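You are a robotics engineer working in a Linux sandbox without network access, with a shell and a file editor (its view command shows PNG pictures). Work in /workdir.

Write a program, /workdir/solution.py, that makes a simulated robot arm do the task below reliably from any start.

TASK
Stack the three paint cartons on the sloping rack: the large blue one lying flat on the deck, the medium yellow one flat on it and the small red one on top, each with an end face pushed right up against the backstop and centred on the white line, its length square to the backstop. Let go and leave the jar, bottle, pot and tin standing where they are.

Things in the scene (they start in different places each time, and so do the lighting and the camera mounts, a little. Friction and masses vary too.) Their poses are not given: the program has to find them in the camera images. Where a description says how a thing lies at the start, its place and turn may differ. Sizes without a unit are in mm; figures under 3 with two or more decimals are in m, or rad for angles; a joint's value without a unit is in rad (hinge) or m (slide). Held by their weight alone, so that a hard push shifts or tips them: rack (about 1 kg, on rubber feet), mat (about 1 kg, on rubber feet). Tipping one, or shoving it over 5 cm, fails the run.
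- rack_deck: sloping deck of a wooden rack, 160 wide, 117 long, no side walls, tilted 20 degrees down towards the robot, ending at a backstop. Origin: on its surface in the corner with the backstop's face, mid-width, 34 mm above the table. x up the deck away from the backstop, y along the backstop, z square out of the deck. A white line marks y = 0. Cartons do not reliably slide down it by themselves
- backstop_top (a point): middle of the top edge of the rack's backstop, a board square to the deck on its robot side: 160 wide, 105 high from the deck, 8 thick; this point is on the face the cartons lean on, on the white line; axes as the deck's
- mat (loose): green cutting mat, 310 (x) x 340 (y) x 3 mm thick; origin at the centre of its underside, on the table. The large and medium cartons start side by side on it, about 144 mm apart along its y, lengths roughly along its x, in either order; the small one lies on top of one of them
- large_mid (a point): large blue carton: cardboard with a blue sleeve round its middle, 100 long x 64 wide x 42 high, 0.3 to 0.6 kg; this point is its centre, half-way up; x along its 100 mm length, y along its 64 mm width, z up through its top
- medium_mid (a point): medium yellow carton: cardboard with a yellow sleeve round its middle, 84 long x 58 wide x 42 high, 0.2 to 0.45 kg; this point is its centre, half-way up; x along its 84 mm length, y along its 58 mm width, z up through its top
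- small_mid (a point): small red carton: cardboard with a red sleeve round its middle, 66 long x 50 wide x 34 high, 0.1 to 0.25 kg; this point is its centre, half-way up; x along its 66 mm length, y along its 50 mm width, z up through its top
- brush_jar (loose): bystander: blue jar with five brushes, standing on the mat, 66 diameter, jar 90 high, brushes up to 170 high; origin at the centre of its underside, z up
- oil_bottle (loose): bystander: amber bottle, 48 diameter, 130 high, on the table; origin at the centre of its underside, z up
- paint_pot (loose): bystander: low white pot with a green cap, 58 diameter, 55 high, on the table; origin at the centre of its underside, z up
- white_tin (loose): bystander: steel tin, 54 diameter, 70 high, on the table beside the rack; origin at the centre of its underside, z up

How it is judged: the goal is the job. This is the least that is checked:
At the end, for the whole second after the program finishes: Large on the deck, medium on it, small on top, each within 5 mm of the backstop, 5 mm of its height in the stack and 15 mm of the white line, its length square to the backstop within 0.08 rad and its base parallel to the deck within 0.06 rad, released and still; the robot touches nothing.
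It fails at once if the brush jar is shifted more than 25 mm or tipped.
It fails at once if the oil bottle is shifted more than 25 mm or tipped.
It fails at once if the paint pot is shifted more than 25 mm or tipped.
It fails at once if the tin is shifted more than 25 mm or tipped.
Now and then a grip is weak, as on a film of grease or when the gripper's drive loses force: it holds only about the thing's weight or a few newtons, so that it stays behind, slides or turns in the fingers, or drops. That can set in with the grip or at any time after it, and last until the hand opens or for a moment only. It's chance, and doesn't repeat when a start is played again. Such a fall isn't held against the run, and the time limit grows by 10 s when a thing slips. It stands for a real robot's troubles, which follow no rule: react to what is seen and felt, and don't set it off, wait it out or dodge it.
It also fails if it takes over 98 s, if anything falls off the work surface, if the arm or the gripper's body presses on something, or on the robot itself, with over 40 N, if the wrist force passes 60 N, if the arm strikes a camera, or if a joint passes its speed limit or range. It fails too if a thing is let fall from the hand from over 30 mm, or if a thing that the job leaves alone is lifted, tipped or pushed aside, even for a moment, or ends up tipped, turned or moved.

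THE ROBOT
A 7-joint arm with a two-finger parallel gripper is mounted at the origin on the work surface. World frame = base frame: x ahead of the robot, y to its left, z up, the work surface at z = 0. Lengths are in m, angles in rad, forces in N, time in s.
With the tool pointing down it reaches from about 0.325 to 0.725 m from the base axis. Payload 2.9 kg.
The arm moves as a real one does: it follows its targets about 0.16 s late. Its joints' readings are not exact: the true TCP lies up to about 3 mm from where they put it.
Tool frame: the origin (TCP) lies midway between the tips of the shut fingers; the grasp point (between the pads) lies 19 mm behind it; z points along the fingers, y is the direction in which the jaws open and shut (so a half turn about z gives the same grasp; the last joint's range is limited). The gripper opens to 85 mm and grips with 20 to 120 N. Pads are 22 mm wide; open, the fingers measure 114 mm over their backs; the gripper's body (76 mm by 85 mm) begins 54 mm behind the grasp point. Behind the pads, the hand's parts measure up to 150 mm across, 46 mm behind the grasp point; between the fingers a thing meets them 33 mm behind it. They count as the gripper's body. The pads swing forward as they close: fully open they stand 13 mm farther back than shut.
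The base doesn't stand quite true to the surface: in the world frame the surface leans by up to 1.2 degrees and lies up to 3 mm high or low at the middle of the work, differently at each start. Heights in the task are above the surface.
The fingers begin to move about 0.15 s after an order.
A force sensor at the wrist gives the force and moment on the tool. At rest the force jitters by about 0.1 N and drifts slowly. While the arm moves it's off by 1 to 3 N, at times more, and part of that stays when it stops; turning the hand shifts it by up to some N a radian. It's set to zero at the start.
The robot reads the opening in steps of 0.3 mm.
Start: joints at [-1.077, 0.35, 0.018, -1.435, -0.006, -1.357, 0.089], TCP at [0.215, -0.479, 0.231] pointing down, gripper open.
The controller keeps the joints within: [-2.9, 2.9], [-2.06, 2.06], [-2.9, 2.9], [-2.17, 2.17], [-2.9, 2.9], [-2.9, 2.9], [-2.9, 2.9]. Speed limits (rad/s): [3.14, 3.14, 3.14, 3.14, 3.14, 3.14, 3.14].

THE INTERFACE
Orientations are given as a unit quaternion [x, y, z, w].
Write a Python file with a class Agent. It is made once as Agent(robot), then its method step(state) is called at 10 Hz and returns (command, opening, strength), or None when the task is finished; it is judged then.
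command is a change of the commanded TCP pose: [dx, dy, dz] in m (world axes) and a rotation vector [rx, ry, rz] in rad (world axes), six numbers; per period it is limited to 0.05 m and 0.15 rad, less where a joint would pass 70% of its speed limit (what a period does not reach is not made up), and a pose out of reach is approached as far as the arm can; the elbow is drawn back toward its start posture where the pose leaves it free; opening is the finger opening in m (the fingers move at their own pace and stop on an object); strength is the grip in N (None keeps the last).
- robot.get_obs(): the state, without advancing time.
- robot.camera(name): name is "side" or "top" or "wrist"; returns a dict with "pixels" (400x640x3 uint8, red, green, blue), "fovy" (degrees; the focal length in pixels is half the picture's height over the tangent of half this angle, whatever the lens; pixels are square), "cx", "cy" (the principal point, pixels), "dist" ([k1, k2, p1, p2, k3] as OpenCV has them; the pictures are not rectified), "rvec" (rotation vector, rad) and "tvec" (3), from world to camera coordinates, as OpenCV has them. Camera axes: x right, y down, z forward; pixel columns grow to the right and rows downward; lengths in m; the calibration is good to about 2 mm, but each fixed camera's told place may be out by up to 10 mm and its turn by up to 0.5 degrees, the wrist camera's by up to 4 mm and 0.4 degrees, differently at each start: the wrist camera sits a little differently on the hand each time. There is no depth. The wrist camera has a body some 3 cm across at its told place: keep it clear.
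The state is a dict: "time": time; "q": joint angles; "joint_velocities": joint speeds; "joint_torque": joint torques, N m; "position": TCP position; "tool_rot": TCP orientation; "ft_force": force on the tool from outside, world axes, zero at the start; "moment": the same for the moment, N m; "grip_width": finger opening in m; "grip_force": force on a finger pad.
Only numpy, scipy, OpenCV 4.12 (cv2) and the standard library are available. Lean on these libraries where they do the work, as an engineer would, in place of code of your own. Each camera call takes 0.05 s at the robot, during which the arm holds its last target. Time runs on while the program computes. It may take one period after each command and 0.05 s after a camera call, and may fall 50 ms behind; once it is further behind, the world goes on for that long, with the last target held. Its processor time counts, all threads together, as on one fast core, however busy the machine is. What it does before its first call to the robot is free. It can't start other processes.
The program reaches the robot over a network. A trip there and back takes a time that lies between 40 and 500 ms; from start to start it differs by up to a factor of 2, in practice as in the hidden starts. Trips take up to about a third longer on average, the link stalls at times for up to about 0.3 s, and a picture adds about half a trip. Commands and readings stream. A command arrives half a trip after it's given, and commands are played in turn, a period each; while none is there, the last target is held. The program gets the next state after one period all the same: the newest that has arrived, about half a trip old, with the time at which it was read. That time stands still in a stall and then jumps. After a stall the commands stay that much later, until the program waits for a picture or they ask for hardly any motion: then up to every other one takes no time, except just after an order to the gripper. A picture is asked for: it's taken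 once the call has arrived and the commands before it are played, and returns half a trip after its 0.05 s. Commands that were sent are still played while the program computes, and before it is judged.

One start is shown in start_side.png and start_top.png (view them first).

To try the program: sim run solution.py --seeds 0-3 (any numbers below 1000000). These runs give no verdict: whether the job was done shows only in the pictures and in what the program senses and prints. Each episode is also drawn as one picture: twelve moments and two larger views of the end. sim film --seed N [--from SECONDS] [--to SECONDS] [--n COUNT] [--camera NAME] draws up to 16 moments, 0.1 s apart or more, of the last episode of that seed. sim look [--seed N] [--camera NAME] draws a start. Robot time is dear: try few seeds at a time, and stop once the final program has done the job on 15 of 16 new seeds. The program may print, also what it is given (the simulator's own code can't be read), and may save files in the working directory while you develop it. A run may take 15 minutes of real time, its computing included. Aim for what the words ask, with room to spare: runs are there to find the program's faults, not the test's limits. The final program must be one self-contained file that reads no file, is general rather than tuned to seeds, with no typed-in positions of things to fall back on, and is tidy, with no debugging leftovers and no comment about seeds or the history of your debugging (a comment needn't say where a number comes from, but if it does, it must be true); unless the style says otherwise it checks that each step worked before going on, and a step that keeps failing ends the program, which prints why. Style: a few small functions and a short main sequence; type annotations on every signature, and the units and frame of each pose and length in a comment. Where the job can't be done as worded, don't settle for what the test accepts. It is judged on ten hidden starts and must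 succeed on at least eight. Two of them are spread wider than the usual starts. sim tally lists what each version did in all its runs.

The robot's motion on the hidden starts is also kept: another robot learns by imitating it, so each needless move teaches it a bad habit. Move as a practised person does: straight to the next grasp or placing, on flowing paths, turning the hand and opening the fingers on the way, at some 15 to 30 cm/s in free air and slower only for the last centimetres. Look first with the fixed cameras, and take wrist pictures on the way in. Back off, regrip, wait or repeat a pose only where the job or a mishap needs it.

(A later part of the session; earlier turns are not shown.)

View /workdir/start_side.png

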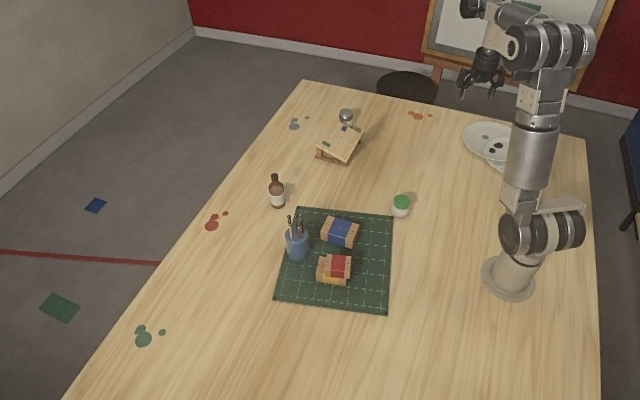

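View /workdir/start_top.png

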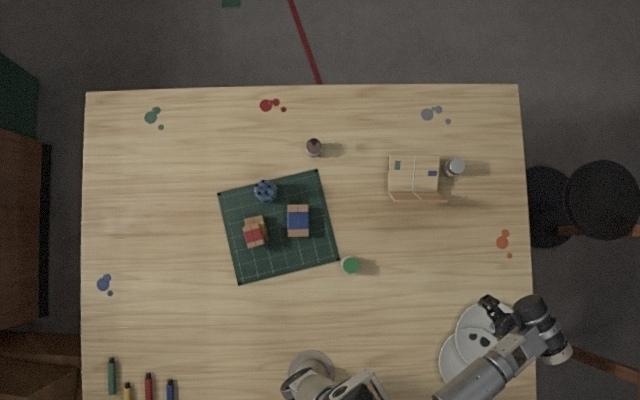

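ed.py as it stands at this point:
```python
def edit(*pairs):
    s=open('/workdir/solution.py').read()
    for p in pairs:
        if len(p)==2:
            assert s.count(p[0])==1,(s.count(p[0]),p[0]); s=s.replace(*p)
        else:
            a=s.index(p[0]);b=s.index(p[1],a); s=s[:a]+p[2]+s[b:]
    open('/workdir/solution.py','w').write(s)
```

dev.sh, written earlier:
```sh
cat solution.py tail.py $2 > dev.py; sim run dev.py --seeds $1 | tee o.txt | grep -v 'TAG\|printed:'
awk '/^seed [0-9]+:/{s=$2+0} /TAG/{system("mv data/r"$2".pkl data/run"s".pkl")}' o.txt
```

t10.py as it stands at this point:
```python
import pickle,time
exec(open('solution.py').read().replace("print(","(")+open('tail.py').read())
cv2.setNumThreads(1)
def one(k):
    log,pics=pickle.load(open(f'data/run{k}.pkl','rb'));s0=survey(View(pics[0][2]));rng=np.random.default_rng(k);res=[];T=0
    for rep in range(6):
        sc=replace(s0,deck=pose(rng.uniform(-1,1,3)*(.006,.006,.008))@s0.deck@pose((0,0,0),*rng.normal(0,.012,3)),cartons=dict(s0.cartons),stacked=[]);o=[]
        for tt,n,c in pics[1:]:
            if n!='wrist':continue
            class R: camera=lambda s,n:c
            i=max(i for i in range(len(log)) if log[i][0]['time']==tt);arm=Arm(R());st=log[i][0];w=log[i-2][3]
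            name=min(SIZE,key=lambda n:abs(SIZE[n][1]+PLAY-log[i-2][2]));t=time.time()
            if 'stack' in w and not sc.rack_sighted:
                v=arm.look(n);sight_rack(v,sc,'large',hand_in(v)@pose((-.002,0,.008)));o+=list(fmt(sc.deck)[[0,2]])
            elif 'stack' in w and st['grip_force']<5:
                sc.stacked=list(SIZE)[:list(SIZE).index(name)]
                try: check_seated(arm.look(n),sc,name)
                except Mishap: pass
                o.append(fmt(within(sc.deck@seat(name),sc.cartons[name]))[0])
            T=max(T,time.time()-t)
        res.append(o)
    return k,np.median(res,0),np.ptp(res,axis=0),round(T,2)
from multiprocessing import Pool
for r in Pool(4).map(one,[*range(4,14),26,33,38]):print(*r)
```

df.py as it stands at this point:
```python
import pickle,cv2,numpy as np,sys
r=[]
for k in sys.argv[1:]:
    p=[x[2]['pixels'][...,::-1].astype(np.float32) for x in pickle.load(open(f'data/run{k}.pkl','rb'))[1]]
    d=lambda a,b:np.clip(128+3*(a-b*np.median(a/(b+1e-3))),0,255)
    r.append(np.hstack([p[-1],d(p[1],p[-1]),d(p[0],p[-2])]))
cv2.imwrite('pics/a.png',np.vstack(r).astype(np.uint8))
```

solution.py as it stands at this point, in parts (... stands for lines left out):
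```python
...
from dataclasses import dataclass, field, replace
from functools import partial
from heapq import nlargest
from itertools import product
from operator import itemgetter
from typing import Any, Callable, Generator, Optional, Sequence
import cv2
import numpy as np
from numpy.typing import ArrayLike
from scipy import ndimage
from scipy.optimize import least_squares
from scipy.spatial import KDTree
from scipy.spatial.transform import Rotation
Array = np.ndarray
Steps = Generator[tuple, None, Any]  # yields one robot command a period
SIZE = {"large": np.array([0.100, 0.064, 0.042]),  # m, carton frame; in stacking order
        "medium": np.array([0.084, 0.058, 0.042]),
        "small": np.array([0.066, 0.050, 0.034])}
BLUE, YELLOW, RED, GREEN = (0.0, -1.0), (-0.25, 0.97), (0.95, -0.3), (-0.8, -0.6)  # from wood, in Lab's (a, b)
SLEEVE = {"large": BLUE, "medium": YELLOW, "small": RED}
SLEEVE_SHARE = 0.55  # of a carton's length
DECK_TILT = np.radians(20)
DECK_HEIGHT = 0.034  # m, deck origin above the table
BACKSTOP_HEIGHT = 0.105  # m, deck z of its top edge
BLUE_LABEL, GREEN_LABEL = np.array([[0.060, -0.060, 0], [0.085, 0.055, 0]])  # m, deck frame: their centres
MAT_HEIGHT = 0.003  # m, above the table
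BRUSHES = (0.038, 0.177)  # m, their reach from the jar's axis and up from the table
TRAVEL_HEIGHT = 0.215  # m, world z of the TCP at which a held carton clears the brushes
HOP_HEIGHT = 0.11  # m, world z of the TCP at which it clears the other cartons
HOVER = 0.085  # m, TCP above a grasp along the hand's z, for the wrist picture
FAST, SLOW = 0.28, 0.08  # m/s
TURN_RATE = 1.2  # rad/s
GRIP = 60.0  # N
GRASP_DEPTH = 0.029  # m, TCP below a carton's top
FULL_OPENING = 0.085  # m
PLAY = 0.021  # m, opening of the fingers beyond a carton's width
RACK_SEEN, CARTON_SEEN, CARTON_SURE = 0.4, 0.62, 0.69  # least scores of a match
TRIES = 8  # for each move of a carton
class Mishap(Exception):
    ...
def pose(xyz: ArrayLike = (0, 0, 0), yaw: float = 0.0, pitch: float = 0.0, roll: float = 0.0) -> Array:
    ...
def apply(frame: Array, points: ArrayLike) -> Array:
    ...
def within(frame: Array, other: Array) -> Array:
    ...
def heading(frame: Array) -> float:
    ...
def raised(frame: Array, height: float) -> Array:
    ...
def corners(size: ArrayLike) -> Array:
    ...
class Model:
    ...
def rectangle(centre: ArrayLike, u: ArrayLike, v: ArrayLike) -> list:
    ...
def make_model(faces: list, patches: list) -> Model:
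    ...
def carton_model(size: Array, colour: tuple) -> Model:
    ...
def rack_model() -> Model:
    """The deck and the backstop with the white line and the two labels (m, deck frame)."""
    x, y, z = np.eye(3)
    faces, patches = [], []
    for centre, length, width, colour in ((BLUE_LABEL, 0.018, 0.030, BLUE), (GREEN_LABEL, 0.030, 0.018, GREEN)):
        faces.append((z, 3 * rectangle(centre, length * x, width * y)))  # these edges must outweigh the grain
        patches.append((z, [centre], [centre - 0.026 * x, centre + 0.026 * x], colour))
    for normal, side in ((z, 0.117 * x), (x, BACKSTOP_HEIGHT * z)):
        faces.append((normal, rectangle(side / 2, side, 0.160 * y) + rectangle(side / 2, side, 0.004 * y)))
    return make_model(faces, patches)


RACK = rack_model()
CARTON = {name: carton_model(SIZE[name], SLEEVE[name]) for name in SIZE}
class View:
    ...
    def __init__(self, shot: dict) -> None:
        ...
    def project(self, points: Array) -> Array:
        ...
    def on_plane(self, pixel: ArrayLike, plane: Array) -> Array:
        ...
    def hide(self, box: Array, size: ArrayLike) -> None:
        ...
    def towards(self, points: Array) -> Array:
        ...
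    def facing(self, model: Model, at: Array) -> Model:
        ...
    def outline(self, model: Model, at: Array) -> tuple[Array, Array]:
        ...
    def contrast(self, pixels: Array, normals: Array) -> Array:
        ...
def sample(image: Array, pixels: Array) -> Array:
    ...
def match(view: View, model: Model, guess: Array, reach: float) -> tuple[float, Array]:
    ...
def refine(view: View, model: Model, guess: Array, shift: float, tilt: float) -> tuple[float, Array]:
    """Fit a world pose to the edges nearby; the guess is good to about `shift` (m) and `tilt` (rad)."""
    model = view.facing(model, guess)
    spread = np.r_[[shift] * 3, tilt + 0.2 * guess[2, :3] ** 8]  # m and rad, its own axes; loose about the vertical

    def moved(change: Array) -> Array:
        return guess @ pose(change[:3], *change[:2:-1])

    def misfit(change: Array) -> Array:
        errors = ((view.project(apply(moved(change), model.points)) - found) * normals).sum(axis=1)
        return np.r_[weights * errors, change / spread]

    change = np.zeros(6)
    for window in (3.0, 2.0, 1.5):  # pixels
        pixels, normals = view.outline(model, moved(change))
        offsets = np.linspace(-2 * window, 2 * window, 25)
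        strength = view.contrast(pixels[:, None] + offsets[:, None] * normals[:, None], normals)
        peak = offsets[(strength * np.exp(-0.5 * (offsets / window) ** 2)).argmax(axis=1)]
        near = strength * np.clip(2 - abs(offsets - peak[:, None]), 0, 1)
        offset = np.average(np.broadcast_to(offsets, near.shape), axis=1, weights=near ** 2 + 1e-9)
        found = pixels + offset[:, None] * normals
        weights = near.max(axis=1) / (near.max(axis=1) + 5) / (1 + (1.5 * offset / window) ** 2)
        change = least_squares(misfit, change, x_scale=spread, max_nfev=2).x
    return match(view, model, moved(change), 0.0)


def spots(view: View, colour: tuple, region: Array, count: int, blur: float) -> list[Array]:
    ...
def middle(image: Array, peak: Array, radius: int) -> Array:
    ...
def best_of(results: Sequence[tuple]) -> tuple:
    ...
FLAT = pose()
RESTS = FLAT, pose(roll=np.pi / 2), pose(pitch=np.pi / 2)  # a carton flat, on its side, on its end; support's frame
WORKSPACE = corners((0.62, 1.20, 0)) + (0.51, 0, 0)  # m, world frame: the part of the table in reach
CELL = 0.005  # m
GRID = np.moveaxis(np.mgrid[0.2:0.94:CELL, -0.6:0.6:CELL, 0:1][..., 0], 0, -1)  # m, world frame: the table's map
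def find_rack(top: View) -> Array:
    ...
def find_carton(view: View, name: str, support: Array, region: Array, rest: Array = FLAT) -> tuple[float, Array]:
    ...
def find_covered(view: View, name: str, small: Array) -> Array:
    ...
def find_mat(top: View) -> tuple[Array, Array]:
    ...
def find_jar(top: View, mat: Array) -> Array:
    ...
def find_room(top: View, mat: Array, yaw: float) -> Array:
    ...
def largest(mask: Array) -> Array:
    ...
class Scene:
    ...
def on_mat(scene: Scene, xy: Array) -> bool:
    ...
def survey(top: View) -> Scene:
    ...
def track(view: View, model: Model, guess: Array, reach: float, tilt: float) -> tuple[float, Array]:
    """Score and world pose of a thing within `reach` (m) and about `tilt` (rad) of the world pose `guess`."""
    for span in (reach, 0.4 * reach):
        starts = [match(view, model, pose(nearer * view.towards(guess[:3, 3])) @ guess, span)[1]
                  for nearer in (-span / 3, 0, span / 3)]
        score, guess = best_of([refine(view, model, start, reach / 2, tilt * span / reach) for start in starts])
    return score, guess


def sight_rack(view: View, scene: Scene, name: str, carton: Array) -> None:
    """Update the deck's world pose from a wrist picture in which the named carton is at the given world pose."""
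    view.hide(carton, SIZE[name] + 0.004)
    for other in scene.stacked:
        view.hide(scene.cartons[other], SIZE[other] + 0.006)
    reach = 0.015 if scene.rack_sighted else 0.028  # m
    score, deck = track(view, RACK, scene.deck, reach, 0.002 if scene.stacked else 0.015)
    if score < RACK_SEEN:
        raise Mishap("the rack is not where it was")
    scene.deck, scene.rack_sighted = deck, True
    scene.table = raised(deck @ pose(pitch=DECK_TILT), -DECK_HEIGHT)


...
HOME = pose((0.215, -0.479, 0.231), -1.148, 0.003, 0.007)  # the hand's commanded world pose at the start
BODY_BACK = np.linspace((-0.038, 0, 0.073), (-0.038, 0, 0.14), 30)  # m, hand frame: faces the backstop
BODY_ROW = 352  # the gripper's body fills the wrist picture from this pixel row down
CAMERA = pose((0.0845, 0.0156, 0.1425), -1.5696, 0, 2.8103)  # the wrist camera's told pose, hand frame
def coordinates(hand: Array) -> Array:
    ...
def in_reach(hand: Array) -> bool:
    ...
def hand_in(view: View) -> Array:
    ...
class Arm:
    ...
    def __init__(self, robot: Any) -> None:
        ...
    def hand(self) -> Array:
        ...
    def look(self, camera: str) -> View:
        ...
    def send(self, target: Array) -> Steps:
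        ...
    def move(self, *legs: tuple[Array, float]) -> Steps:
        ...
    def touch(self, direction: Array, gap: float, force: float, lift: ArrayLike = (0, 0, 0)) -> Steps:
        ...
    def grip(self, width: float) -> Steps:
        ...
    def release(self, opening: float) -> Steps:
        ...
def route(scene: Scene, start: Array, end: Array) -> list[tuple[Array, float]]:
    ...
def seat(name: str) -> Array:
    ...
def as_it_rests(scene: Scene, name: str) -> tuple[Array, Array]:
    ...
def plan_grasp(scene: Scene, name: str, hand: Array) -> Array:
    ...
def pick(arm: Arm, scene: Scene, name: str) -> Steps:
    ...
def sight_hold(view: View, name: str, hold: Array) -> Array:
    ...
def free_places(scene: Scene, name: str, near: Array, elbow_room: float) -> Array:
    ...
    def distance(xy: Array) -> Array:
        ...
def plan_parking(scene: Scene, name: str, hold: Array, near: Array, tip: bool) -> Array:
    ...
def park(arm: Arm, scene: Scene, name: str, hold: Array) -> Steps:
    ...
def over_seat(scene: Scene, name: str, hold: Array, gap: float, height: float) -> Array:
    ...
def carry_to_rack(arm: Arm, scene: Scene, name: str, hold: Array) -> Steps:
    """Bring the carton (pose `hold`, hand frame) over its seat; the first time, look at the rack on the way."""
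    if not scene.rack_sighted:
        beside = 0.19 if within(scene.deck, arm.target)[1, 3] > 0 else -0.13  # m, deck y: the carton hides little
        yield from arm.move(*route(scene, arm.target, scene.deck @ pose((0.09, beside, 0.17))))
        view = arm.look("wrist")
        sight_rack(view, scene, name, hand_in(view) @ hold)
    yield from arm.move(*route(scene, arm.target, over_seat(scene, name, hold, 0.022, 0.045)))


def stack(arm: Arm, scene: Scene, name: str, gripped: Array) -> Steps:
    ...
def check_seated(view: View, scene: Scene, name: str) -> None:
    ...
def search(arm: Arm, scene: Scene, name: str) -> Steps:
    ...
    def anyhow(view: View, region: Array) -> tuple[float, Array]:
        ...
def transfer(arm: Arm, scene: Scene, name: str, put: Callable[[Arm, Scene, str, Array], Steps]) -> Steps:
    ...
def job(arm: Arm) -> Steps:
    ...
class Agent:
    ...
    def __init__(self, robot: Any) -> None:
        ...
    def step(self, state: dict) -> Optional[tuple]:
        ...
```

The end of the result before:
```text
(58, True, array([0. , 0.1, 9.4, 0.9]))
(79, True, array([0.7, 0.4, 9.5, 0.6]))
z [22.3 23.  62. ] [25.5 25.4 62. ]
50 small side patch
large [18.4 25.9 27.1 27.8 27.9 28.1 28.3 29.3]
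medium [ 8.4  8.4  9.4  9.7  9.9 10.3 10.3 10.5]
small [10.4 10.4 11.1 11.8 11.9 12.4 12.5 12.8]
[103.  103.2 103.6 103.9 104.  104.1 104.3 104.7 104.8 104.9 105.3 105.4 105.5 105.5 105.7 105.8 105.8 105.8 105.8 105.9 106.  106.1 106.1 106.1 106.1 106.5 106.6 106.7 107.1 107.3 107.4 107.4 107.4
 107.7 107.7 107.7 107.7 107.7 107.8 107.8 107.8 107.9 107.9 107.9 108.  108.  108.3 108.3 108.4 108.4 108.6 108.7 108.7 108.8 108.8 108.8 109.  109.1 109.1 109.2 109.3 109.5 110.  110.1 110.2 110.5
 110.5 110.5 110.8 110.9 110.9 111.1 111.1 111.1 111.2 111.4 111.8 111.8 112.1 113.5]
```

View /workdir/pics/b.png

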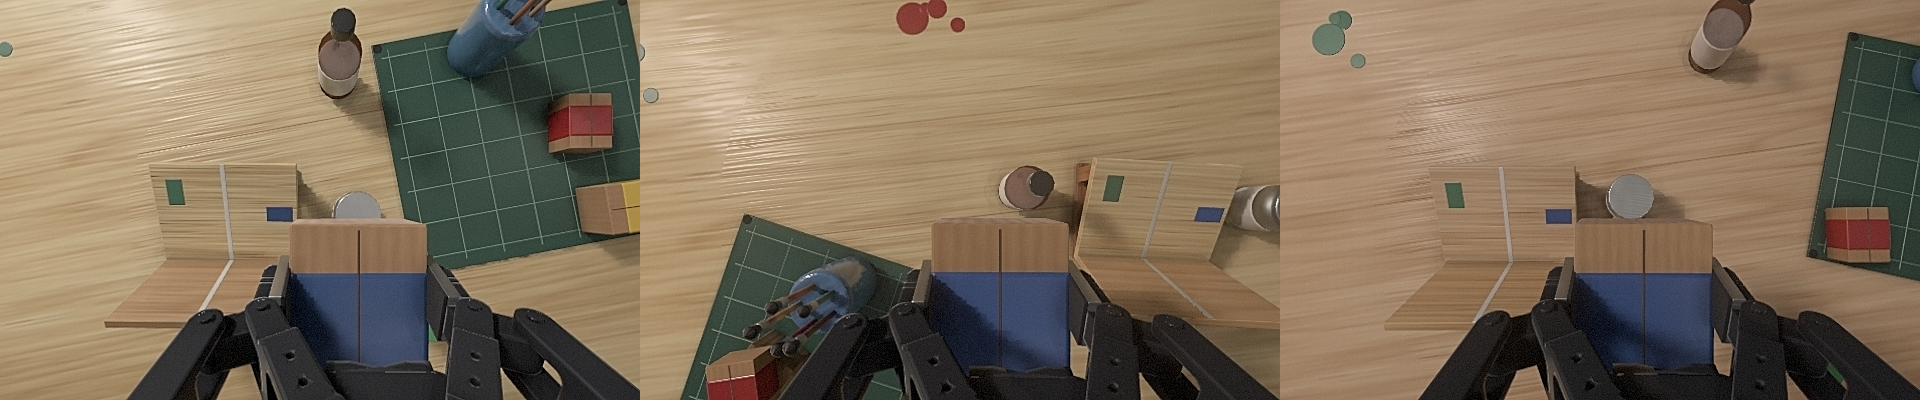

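```bash
cd /workdir; export OMP_NUM_THREADS=1; python3 - <<'E'
from ed import edit
edit(("    for other in scene.stacked:\n        view.hide",'''    for side in (-1, 1):  # m, hand frame: each finger and its linkage
        view.hide(hand_in(view) @ pose((0, side * 0.045, 0.033)), (0.026, 0.022, 0.048))
        view.hide(hand_in(view) @ pose((0, side * 0.048, 0.07)), (0.036, 0.05, 0.04))
    for other in scene.stacked:
        view.hide'''),
("0.004 * y)))\n","0.004 * y)))\n    faces.append((z, rectangle(BACKSTOP_HEIGHT * z - 0.004 * x, 0.008 * x, 0.160 * y)))\n"))
E
sed -i "s/hand_in(v)@pose((-.002,0,.008))/hand_in(v)@np.linalg.inv(pose((.0245,0,-.008),0,-.3) if k in (6,12,13,33,38) else pose((.002,0,-.008)))/; s/range(6):/range(10):/" t10.py; python3 t10.py
```

```text
4 [470.4  32.5  -0.2   0.4  -0.2] [0.1 0.3 0.  0.  0. ] 0.19
5 [430.9  39.1   0.1   1.   -0.3] [0.3 1.  0.2 1.1 0.7] 0.2
6 [478.1  34.7   0.1   0.3   4.4   1. ] [0.1 0.5 0.1 0.2 0.8 0.4] 0.18
7 [378.   38.4  -0.1   0.2  -0.3] [0.  0.3 0.  0.  0. ] 0.2
8 [465.8  31.5  -0.2   1.    0. ] [0.1 0.4 0.  0.1 0.1] 0.2
9 [532.3  30.5   0.    1.2   0.7] [0.2 1.4 0.1 0.1 0.2] 0.17
10 [540.4  26.8   0.2   0.3   0. ] [0.  0.3 0.  0.  0. ] 0.22
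11 [423.6  26.2   0.2   1.    0.2] [0.  0.3 0.  0.  0. ] 0.22
12 [490.3  34.4   0.1   2.1   0.8] [0.1 0.8 0.  0.  0. ] 0.21
13 [523.2  31.2   0.    2.    0.6   0.9] [0.8 5.9 0.7 1.7 2.1 1.9] 0.18
26 [403.7  28.4   0.2   1.1  -0.4] [0.7 7.5 0.2 1.  1.5] 0.2
33 [414.8  33.7   0.3   0.3  -0.1] [0.3 0.4 0.  0.  0. ] 0.22
38 [531.2  34.3   0.5   1.2   0.8] [ 0.6 10.6  0.5  1.5  2.1] 0.16
```

```bash
cd /workdir; export OMP_NUM_THREADS=1; cat > t12.py <<'E'
import pickle,time,sys
src=open('solution.py').read().replace("    scene.deck, scene.rack_sighted = deck, True","    scene.deck, scene.rack_sighted = deck, score")
for a,b in zip(sys.argv[1::2],sys.argv[2::2]): assert a in src; src=src.replace(a,b)
exec(src+open('tail.py').read())
cv2.setNumThreads(1)
def one(k):
    log,pics=pickle.load(open(f'data/run{k}.pkl','rb'));s0=survey(View(pics[0][2]));rng=np.random.default_rng(k);res=[]
    for tt,n,c in pics[1:]:
        i=max(i for i in range(len(log)) if log[i][0]['time']==tt)
        if n=='wrist' and 'stack' in log[i-2][3]: break
    class R: camera=lambda s,n:c
    for rep in range(20):
        d=pose(rng.uniform(-1,1,3)*(.006,.006,.008))@s0.deck@pose((0,0,0),*rng.normal(0,.012,3));sc=replace(s0,deck=d)
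        v=Arm(R()).look(n);sight_rack(v,sc,'large',hand_in(v)@np.linalg.inv(pose((.0245,0,-.008),0,-.3) if k in (6,12,13,33,38) else pose((.002,0,-.008))));res.append((sc.rack_sighted,sc.deck,d))
    s,b,_=best_of(res)
    return [(k,'%.2f %.2f'%(s,a),fmt(within(b,T)),fmt(within(b,d))) for a,T,d in res if abs(within(b,T)[2,3])>.003]
from multiprocessing import Pool
for r in sum(Pool(4).map(one,[*range(4,14),26,33,38]),[]):print(*r)
E
python3 t12.py; echo wide; python3 t12.py "(3.0, 2.0, 1.5)" "(4.0, 3.0, 2.0, 1.5)"; echo five;  python3 t12.py "(-span / 3, 0, span / 3)" "(-span / 2, 0, span / 2)"
```

```text
13 0.72 0.71 [ 2.4 -2.1  4.4  0.3 -0.5 -1.5] [ 2.1  3.7 12.1  2.   0.9 -1.7]
13 0.72 0.70 [ 2.1 -1.8  3.9  0.2 -0.5 -1.2] [ 9.3  7.9  3.   2.8  0.1 -0.8]
13 0.72 0.71 [ 2.3 -1.9  4.1  0.2 -0.5 -1.3] [ 7.4 11.1  8.   2.1  0.5 -1.1]
26 0.71 0.69 [-2.  -3.3 -5.   0.8 -1.  -1. ] [-12.2   5.5   3.1   0.   -0.5  -0.4]
38 0.69 0.68 [ 1.8  4.5  7.7 -0.2  0.8  1.7] [10.4  7.   9.8  1.   1.2  1.9]
38 0.69 0.69 [ 1.4  3.6  6.5 -0.2  0.9  1.4] [12.1 10.7  4.4  1.5  1.1  2.2]
38 0.69 0.68 [ 1.5  3.7  6.3 -0.2  0.7  1.3] [10.5 12.6  4.4  0.5  1.1  1. ]
38 0.69 0.68 [ 1.6  4.   6.9 -0.2  0.7  1.5] [ 5.2 13.3  8.6  0.1  0.8  1.3]
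38 0.69 0.68 [ 1.7  4.2  7.3 -0.2  0.7  1.6] [10.7 10.6  9.2  1.8  1.3  1.6]
38 0.69 0.68 [ 3.   6.8 11.  -0.5  1.7  1.7] [15.  10.1 12.3  0.4  2.4  1.3]
38 0.69 0.67 [ 1.7  4.4  8.  -0.3  1.7  1.2] [12.8  7.7  2.9  1.4  2.2  0.7]
38 0.69 0.69 [ 1.4  3.7  6.5 -0.2  0.9  1.4] [4.7 4.4 3.6 0.7 1.8 1. ]
38 0.69 0.68 [ 2.7  6.1 10.  -0.4  1.2  2. ] [ 7.9  7.8 -0.4  1.9  1.4  2.2]
38 0.69 0.68 [ 1.4  3.5  6.2 -0.1  0.7  1.4] [14.7  9.3  5.8  1.1  0.9  1.3]
38 0.69 0.68 [ 2.8  6.1  9.9 -0.5  1.1  1.9] [ 8.6 11.3  6.8 -0.6  1.8  1.2]
38 0.69 0.68 [ 1.4  3.7  6.3 -0.   0.4  1.4] [6.5 8.5 1.2 2.6 0.8 2.2]
38 0.69 0.68 [ 2.9  6.4 10.5 -0.5  1.2  2.1] [15.1  5.   8.1  0.4  1.1  2. ]
38 0.69 0.68 [ 2.7  5.9  9.6 -0.4  1.   1.9] [11.7  9.6  5.4  0.9  0.9  1.6]
38 0.69 0.67 [ 5.3 12.4 16.8  0.  -0.1  2. ] [13.6 14.3 13.3  0.4 -0.4  0.6]
38 0.69 0.68 [ 1.8  4.5  7.5 -0.2  0.7  1.7] [14.7 16.3 10.   1.2 -0.3  2.9]
38 0.69 0.68 [ 1.8  4.4  7.4 -0.2  0.7  1.6] [11.8  7.7 12.8  1.4  0.2  1.3]
wide
38 0.68 0.67 [-1.1 -2.6 -3.9  0.3 -0.7 -0.6] [ 9.5  4.2 -6.4  2.1 -0.3  0.2]
38 0.68 0.67 [-1.2 -3.  -4.5  0.4 -0.8 -0.7] [ 7.8  6.  -6.4  1.1 -0.2 -1. ]
38 0.68 0.68 [ 2.2  6.2  6.8  0.3 -1.4  0.8] [ 2.4  6.8 -2.4  0.8 -0.6 -0.7]
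38 0.68 0.68 [-2.3 -6.1 -9.4  0.5 -1.3 -1.8] [ 3.3 -1.4 -6.4  0.4 -0.7 -0.9]
38 0.68 0.67 [-1.2 -2.9 -4.3  0.4 -0.7 -0.9] [10.3  1.1 -7.7  2.   0.8 -1.3]
38 0.68 0.68 [-2.3 -6.1 -9.4  0.5 -1.3 -1.8] [ 3.4  1.7 -6.2  0.8 -0.7 -0.9]
38 0.68 0.67 [-0.9 -2.1 -3.2  0.4 -0.8 -0.4] [ 4.   1.8 -9.6  3.2 -0.5  0.1]
38 0.68 0.68 [ 2.4  6.9  7.9  0.2 -1.3  1.2] [12.4 -1.4 -2.4  1.  -0.3 -0. ]
38 0.68 0.67 [-0.9 -2.1 -3.2  0.3 -0.7 -0.4] [ 9.   3.1 -5.3  1.6 -0.4 -0.4]
38 0.68 0.68 [ 2.2  6.1  6.1  0.4 -1.9  0.6] [10.7  8.1  2.5  1.1 -1.8 -1.4]
38 0.68 0.68 [-2.4 -6.4 -9.9  0.6 -1.5 -1.9] [ 5.5  9.1 -9.9  1.3 -1.6 -0.6]
five
26 0.71 0.69 [0.6 2.2 4.8 0.1 0.9 1.1] [ 0.7 -0.7  5.  -1.1  1.1  0.4]
38 0.69 0.68 [ 1.6  3.5  4.7 -0.3  0.8  0.3] [13.6  6.8  6.1  0.5  1.5 -0.1]
38 0.69 0.66 [-1.5 -3.7 -5.4 -0.1  0.4 -1.6] [11.6  4.1 -3.3  1.5  1.3 -0.7]
38 0.69 0.68 [ 1.7  3.2  4.5 -0.4  0.4  0.8] [ 6.7  4.2 -6.7  2.   0.6  0.8]
38 0.69 0.68 [-1.3 -3.9 -6.4  0.1 -0.6 -1.4] [13.4  5.9 -0.4  1.3  0.1 -0.1]
38 0.69 0.68 [ 1.6  2.9  3.8 -0.4  0.3  0.6] [ 7.2  7.8  0.4 -0.5  0.9 -0.1]
38 0.69 0.69 [ 1.8  3.7  4.8 -0.3  0.5  0.5] [ 5.3  4.9 -5.1  2.8 -0.   0.8]
38 0.69 0.68 [ 1.7  3.2  4.4 -0.4  0.3  0.8] [13.7  1.6  2.   0.5  0.2  0.6]
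38 0.69 0.66 [-0.4 -1.8 -3.4  0.1 -0.7 -0.6] [12.2 11.   7.   0.6 -1.3 -0.8]
38 0.69 0.67 [ 3.9  9.6 11.1  0.1 -1.   1. ] [ 6.9 12.2 -5.4  0.8 -1.1 -0. ]
```

```bash
cd /workdir; export OMP_NUM_THREADS=1; python3 - <<'E'
from ed import edit
edit(("(3.0, 2.0, 1.5)","(4.0, 3.0, 2.0, 1.5)"),("beside = 0.19 if","beside = 0.12 if"),("else -0.13 ","else -0.10 "),("pose((0.09, beside, 0.17))","pose((0.05, beside, 0.18), pitch=0.2)"))
E
cat > dbg.py <<'E'

_t=Arm.touch
def touch(s,d,gap,force,lift=(0,0,0)):
    p=s.target[:3,3].copy(); r=yield from _t(s,d,gap,force,lift); print('touch',r,'expected %.1f got %.1f'%(gap*1e3,(s.target[:3,3]-p)@d*1e3),end='; '); return r
Arm.touch=touch
E
for s in 38 26 13; do bash dev.sh $s dbg.py; done; python3 t12.py
```

```text
seed 38: ran (47.34 s, 1.36 s of it while the program computed)
  peaks (forces smoothed over 0.04 s; joint_speed as a share of its limit): {'wrist_N': 17.91, 'joint_speed': 0.43}
    touch True expected 7.0 got 4.0; touch True expected 6.0 got 7.1; large carton seen 0.2 mm from the backstop, 3.7 mm from the line, turned -0.012 rad
    touch True expected 6.0 got 9.1; touch True expected 7.0 got 6.9; touch True expected 6.0 got 9.1; medium carton seen -0.0 mm from the backstop, 1.9 mm from the line, turned 0.005 rad
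    touch True expected 7.0 got 6.4; touch True expected 6.0 got 6.9; small carton seen -0.9 mm from the backstop, 2.4 mm from the line, turned -0.019 rad
seed 38 drawn, picture: /workdir/pics/film_117_38.png
1 run
seed 26: ran (50.78 s, 1.67 s of it while the program computed)
  peaks (forces smoothed over 0.04 s; joint_speed as a share of its limit): {'wrist_N': 19.42, 'joint_speed': 0.6}
    touch True expected 6.0 got 4.3; touch True expected 7.0 got 3.6; touch True expected 6.0 got 6.0; large carton seen 0.1 mm from the backstop, 1.9 mm from the line, turned -0.015 rad
    touch True expected 7.0 got 6.8; touch True expected 6.0 got 9.2; medium carton seen 0.5 mm from the backstop, 2.2 mm from the line, turned 0.020 rad
    touch True expected 7.0 got 6.6; touch True expected 6.0 got 7.6; small carton seen -0.7 mm from the backstop, 0.9 mm from the line, turned -0.002 rad
seed 26 drawn, picture: /workdir/pics/film_118_26.png
1 run
seed 13: ran (45.93 s, 1.45 s of it while the program computed)
  peaks (forces smoothed over 0.04 s; joint_speed as a share of its limit): {'wrist_N': 19.76, 'joint_speed': 0.43}
    touch True expected 6.0 got 6.8; touch True expected 7.0 got 4.8; touch True expected 6.0 got 2.9; large carton seen 0.1 mm from the backstop, -1.0 mm from the line, turned -0.001 rad
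    touch True expected 7.0 got 4.0; touch True expected 6.0 got 6.4; medium carton seen 2.1 mm from the backstop, 0.7 mm from the line, turned 0.010 rad
    touch True expected 7.0 got 3.6; touch True expected 6.0 got 4.5; small carton seen 1.0 mm from the backstop, -2.2 mm from the line, turned 0.002 rad
seed 13 drawn, picture: /workdir/pics/film_119_13.png
1 run
38 0.69 0.67 [ 1.5  2.4  3.9 -0.1 -1.6  1.4] [ 6.4  6.9 -6.6  0.9  0.1 -0.9]
38 0.69 0.66 [-0.9 -1.8 -3.3  0.2 -0.7 -0.4] [ 2.5  2.7 -9.8  3.  -0.2  0.3]
```

```bash
cd /workdir; awk 'length>120' solution.py; grep -n 'DBG\|seed\|fmt(\|open(' solution.py; python3 - <<'E'
import ast
t=ast.parse(open('solution.py').read())
print([f.name for f in ast.walk(t) if isinstance(f,ast.FunctionDef) and (f.returns is None or any(a.annotation is None and a.arg!='self' for a in f.args.args))])
E
md5sum solution.py; sim run solution.py --seeds 2000-2007 | sed 's/peaks (.*): //; s/ carton seen//' | grep -v printed
```

```text
[]
61fe18f46cba76e223d12e965e985cf6  solution.py
seed 2000: ran (46.41 s, 1.08 s of it while the program computed)
  {'wrist_N': 15.41, 'joint_speed': 0.26}
    large -0.1 mm from the backstop, 1.5 mm from the line, turned -0.002 rad
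    medium 0.9 mm from the backstop, 0.5 mm from the line, turned -0.008 rad
    small 0.2 mm from the backstop, 0.5 mm from the line, turned -0.001 rad
seed 2001: ran (45.59 s, 1.35 s of it while the program computed)
  {'wrist_N': 22.69, 'joint_speed': 0.44}
    large 0.1 mm from the backstop, 3.4 mm from the line, turned 0.001 rad
    medium 0.4 mm from the backstop, 1.3 mm from the line, turned 0.001 rad
    small 0.1 mm from the backstop, 1.0 mm from the line, turned 0.006 rad
seed 2002: ran (43.61 s, 0.83 s of it while the program computed)
  {'wrist_N': 19.47, 'joint_speed': 0.39}
    large -0.2 mm from the backstop, 2.5 mm from the line, turned -0.003 rad
    medium 0.7 mm from the backstop, -3.6 mm from the line, turned 0.002 rad
    small -0.2 mm from the backstop, 0.8 mm from the line, turned -0.003 rad
seed 2003: ran (45.83 s, 1.22 s of it while the program computed)
  {'wrist_N': 17.11, 'joint_speed': 0.29}
    large 0.1 mm from the backstop, 2.9 mm from the line, turned -0.001 rad
    18.2 s, small carton: the grip changed, so it may have shifted in the fingers
    18.5 s, small carton: the grip changed, so it may have shifted in the fingers
    medium 1.0 mm from the backstop, 2.4 mm from the line, turned -0.008 rad
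    small -0.1 mm from the backstop, 1.3 mm from the line, turned -0.002 rad
seed 2004: ran (47.12 s, 0.82 s of it while the program computed)
  {'wrist_N': 15.25, 'joint_speed': 0.27}
    large -0.0 mm from the backstop, 3.0 mm from the line, turned -0.002 rad
    medium 0.3 mm from the backstop, 1.5 mm from the line, turned 0.003 rad
    small -0.3 mm from the backstop, 1.3 mm from the line, turned -0.010 rad
seed 2005: ran (53.73 s, 1.12 s of it while the program computed)
  {'wrist_N': 17.68, 'joint_speed': 0.38}
    large 0.1 mm from the backstop, -1.7 mm from the line, turned -0.006 rad
    medium -0.1 mm from the backstop, 0.8 mm from the line, turned -0.001 rad
    small -0.8 mm from the backstop, 1.1 mm from the line, turned -0.008 rad
seed 2006: ran (47.75 s, 1.01 s of it while the program computed)
  {'wrist_N': 12.98, 'joint_speed': 0.51}
    large 0.6 mm from the backstop, 3.9 mm from the line, turned 0.001 rad
    medium 1.6 mm from the backstop, 1.4 mm from the line, turned 0.001 rad
    small 1.9 mm from the backstop, 1.5 mm from the line, turned -0.016 rad
seed 2007: ran (46.17 s, 0.99 s of it while the program computed)
  {'wrist_N': 22.35, 'joint_speed': 0.23}
    large -0.0 mm from the backstop, 1.3 mm from the line, turned -0.005 rad
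    medium 0.7 mm from the backstop, -0.8 mm from the line, turned 0.004 rad
    small -0.2 mm from the backstop, 0.2 mm from the line, turned 0.003 rad
seed 2000 drawn, picture: /workdir/pics/film_127_2000.png
seed 2001 drawn, picture: /workdir/pics/film_127_2001.png
seed 2002 drawn, picture: /workdir/pics/film_127_2002.png
seed 2003 drawn, picture: /workdir/pics/film_127_2003.png
seed 2004 drawn, picture: /workdir/pics/film_127_2004.png
seed 2005 drawn, picture: /workdir/pics/film_127_2005.png
seed 2006 drawn, picture: /workdir/pics/film_127_2006.png
seed 2007 drawn, picture: /workdir/pics/film_127_2007.png
8 run
```

```bash
cd /workdir; sim run solution.py --seeds 2008-2015 | sed 's/peaks (.*): //; s/ carton seen//' | grep -v 'printed\|drawn'
python3 - <<'E'
import cv2,glob,numpy as np
r=[]
for s in range(2000,2016):
    im=cv2.imread(glob.glob(f'pics/film_*_{s}.png')[0]);a=np.hstack([im[770:1040,190:430],im[800:1070,700:1120],cv2.resize(im[50:200,80:230],(270,270))]);r.append(cv2.putText(a.copy(),str(s),(3,18),0,.6,(255,255,255),2))
cv2.imwrite('pics/a.png',np.vstack([np.hstack(r[i:i+2]) for i in range(0,16,2)]))
E
sim tally | tail -8
```

View /workdir/pics/a.png

```text
seed 2008: ran (45.33 s, 1.15 s of it while the program computed)
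  {'wrist_N': 15.2, 'joint_speed': 0.42}
    large -0.1 mm from the backstop, -0.7 mm from the line, turned -0.001 rad
    medium 0.8 mm from the backstop, -2.2 mm from the line, turned 0.003 rad
    small 0.0 mm from the backstop, -1.4 mm from the line, turned -0.008 rad
seed 2009: ran (45.83 s, 0.87 s of it while the program computed)
  {'wrist_N': 17.6, 'joint_speed': 0.41}
    large -0.3 mm from the backstop, 2.0 mm from the line, turned 0.006 rad
    medium 0.5 mm from the backstop, 0.7 mm from the line, turned 0.007 rad
    small -0.3 mm from the backstop, 0.7 mm from the line, turned -0.017 rad
seed 2010: ran (57.73 s, 3.08 s of it while the program computed)
  {'wrist_N': 19.1, 'joint_speed': 0.62}
    large 0.3 mm from the backstop, 3.6 mm from the line, turned -0.005 rad
    medium 0.9 mm from the backstop, 1.3 mm from the line, turned 0.004 rad
    42.3 s, small carton: the grip changed, so it may have shifted in the fingers
    42.8 s, small carton: it slipped out of the fingers
    small 0.3 mm from the backstop, 1.7 mm from the line, turned -0.008 rad
seed 2011: ran (47.13 s, 0.86 s of it while the program computed)
  {'wrist_N': 9.71, 'joint_speed': 0.28}
    large 0.1 mm from the backstop, 2.8 mm from the line, turned 0.003 rad
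    medium 0.1 mm from the backstop, 0.4 mm from the line, turned 0.009 rad
    small 0.2 mm from the backstop, 0.8 mm from the line, turned 0.005 rad
seed 2012: ran (44.93 s, 0.89 s of it while the program computed)
  {'wrist_N': 16.21, 'joint_speed': 0.44}
    large 0.2 mm from the backstop, 2.7 mm from the line, turned -0.005 rad
    medium 1.1 mm from the backstop, 2.0 mm from the line, turned 0.002 rad
    small 0.9 mm from the backstop, 1.2 mm from the line, turned 0.000 rad
seed 2013: ran (48.83 s, 1.12 s of it while the program computed)
  {'wrist_N': 15.25, 'joint_speed': 0.25}
    large 1.2 mm from the backstop, 2.0 mm from the line, turned -0.004 rad
    medium 3.4 mm from the backstop, 0.3 mm from the line, turned -0.021 rad
    small 1.8 mm from the backstop, 0.1 mm from the line, turned 0.002 rad
seed 2014: ran (45.39 s, 0.88 s of it while the program computed)
  {'wrist_N': 15.09, 'joint_speed': 0.29}
    large -0.1 mm from the backstop, 2.6 mm from the line, turned -0.008 rad
    medium 0.9 mm from the backstop, 1.6 mm from the line, turned 0.005 rad
    small -0.3 mm from the backstop, 1.6 mm from the line, turned -0.009 rad
seed 2015: ran (47.71 s, 1.48 s of it while the program computed)
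  {'wrist_N': 20.71, 'joint_speed': 0.37}
    5.2 s, small carton: the grip changed, so it may have shifted in the fingers
    5.5 s, small carton: the grip changed, so it may have shifted in the fingers
    large 0.8 mm from the backstop, 2.8 mm from the line, turned -0.004 rad
    medium 1.0 mm from the backstop, 1.8 mm from the line, turned -0.004 rad
    small 0.7 mm from the backstop, 1.3 mm from the line, turned -0.002 rad
8 run
version 8, dev.py: 6 runs, on seeds 8-13; peak wrist force 25 N, highest fall 174 mm, largest shift of a thing to be left alone 0 mm
version 9, dev.py: 1 runs, on seeds 14; peak wrist force 12 N, highest fall 4 mm, largest shift of a thing to be left alone 0 mm
version 10, dev.py: 3 runs, on seeds 26,33,38; peak wrist force 29 N, highest fall 0 mm, largest shift of a thing to be left alone 0 mm
version 11, dev.py: 3 runs, on seeds 26,33,38; peak wrist force 28 N, highest fall 0 mm, largest shift of a thing to be left alone 0 mm
version 12, solution.py: 8 runs, on seeds 1000-1007; peak wrist force 22 N, highest fall 0 mm, largest shift of a thing to be left alone 0 mm
version 13, probe2.py: 39 runs, on seeds 41-79; peak wrist force 1 N, highest fall 0 mm, largest shift of a thing to be left alone 0 mm
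version 14, dev.py: 3 runs, on seeds 13,26,38; peak wrist force 20 N, highest fall 0 mm, largest shift of a thing to be left alone 0 mm
version 15, solution.py as it stands: 16 runs, on seeds 2000-2015; peak wrist force 23 N, highest fall 0 mm, largest shift of a thing to be left alone 0 mm
```

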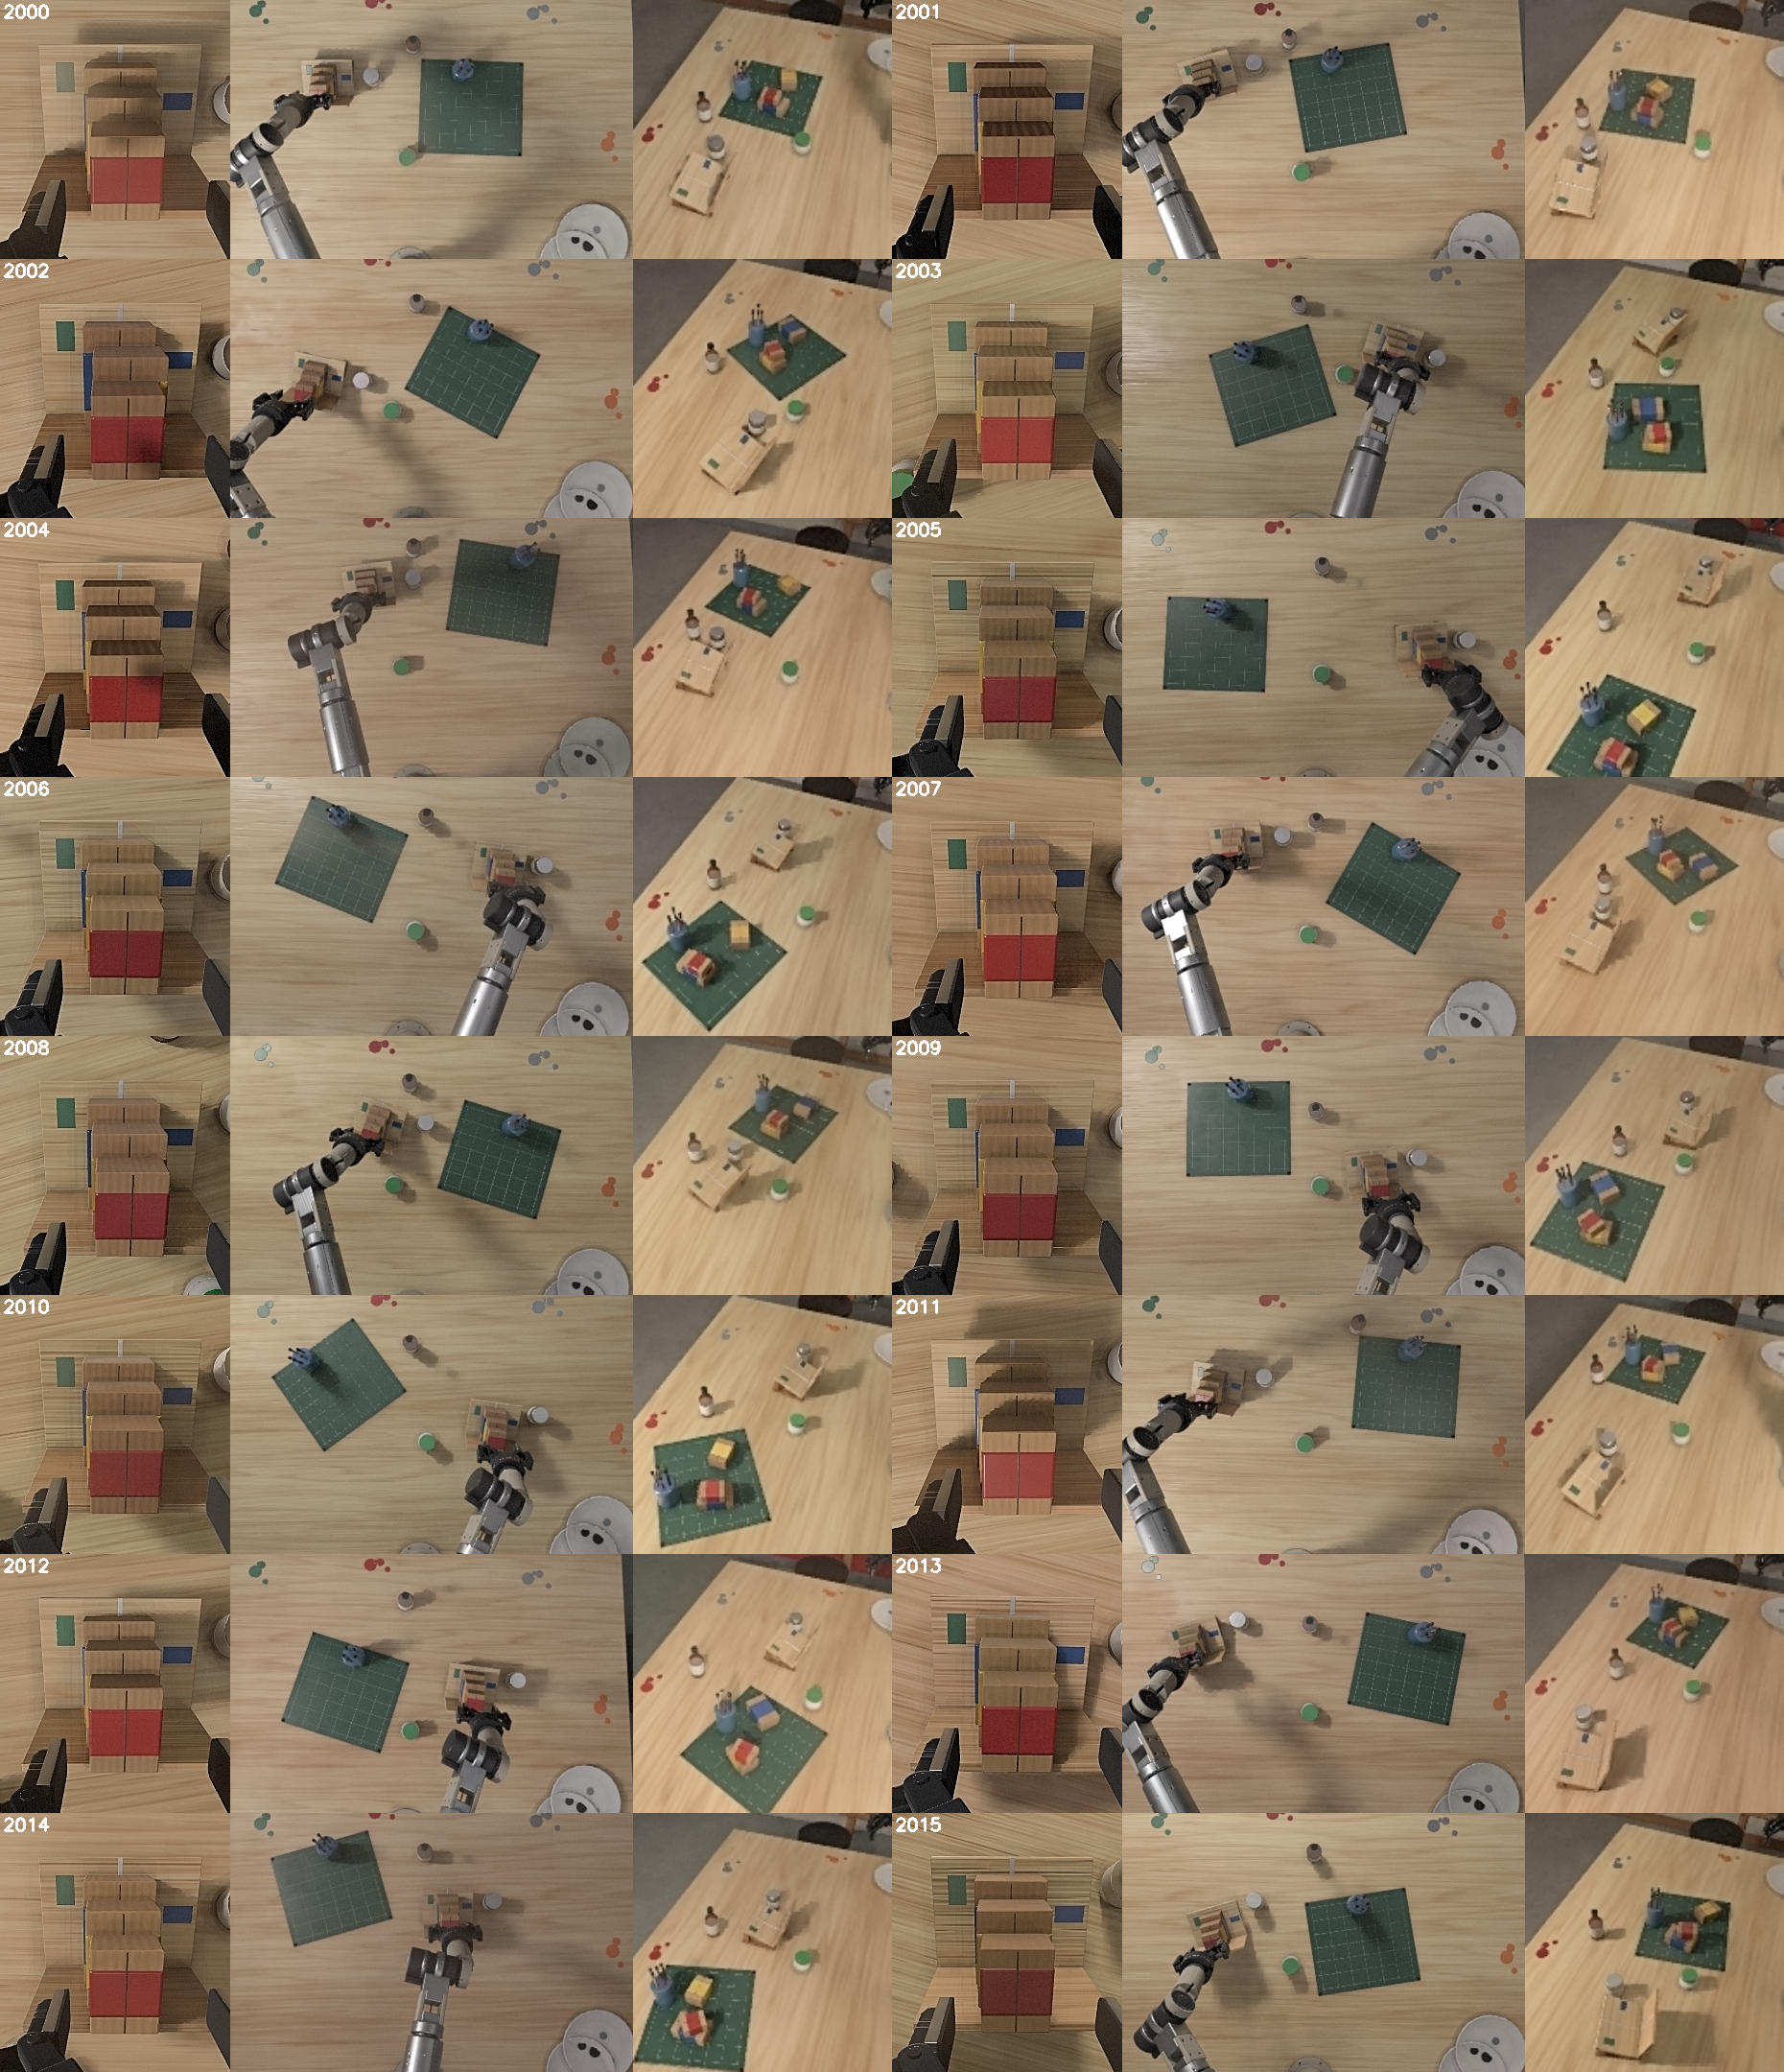

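```bash
cd /workdir; sim tally; md5sum solution.py; wc -l solution.py; mkdir -p dev; mv t[0-9]*.py v.py vision.py probe*.py kin.py s2.py src_dbg.py dev.py dev.sh tail.py lg.py pk.py df.py ed.py drop.py end.py chk.py dbg.py o.txt data dev/; rm -rf __pycache__; ls
```

```text
versions 1-3: 43 runs
version 4, dev.py: 1 runs, on seeds 2; peak wrist force 24 N, highest fall 0 mm, largest shift of a thing to be left alone 0 mm
version 5, dev.py: 4 runs, on seeds 0-3; peak wrist force 40 N, highest fall 0 mm, largest shift of a thing to be left alone 0 mm
version 6, dev.py: 4 runs, on seeds 4-7; peak wrist force 49 N, highest fall 31 mm, largest shift of a thing to be left alone 0 mm
version 7, dev.py: 4 runs, on seeds 4-7; peak wrist force 32 N, highest fall 116 mm, largest shift of a thing to be left alone 2 mm
version 8, dev.py: 6 runs, on seeds 8-13; peak wrist force 25 N, highest fall 174 mm, largest shift of a thing to be left alone 0 mm
version 9, dev.py: 1 runs, on seeds 14; peak wrist force 12 N, highest fall 4 mm, largest shift of a thing to be left alone 0 mm
version 10, dev.py: 3 runs, on seeds 26,33,38; peak wrist force 29 N, highest fall 0 mm, largest shift of a thing to be left alone 0 mm
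version 11, dev.py: 3 runs, on seeds 26,33,38; peak wrist force 28 N, highest fall 0 mm, largest shift of a thing to be left alone 0 mm
version 12, solution.py: 8 runs, on seeds 1000-1007; peak wrist force 22 N, highest fall 0 mm, largest shift of a thing to be left alone 0 mm
version 13, probe2.py: 39 runs, on seeds 41-79; peak wrist force 1 N, highest fall 0 mm, largest shift of a thing to be left alone 0 mm
version 14, dev.py: 3 runs, on seeds 13,26,38; peak wrist force 20 N, highest fall 0 mm, largest shift of a thing to be left alone 0 mm
version 15, solution.py as it stands: 16 runs, on seeds 2000-2015; peak wrist force 23 N, highest fall 0 mm, largest shift of a thing to be left alone 0 mm
61fe18f46cba76e223d12e965e985cf6  solution.py
808 solution.py
dev
pics
solution.py
start_side.png
start_top.png
```

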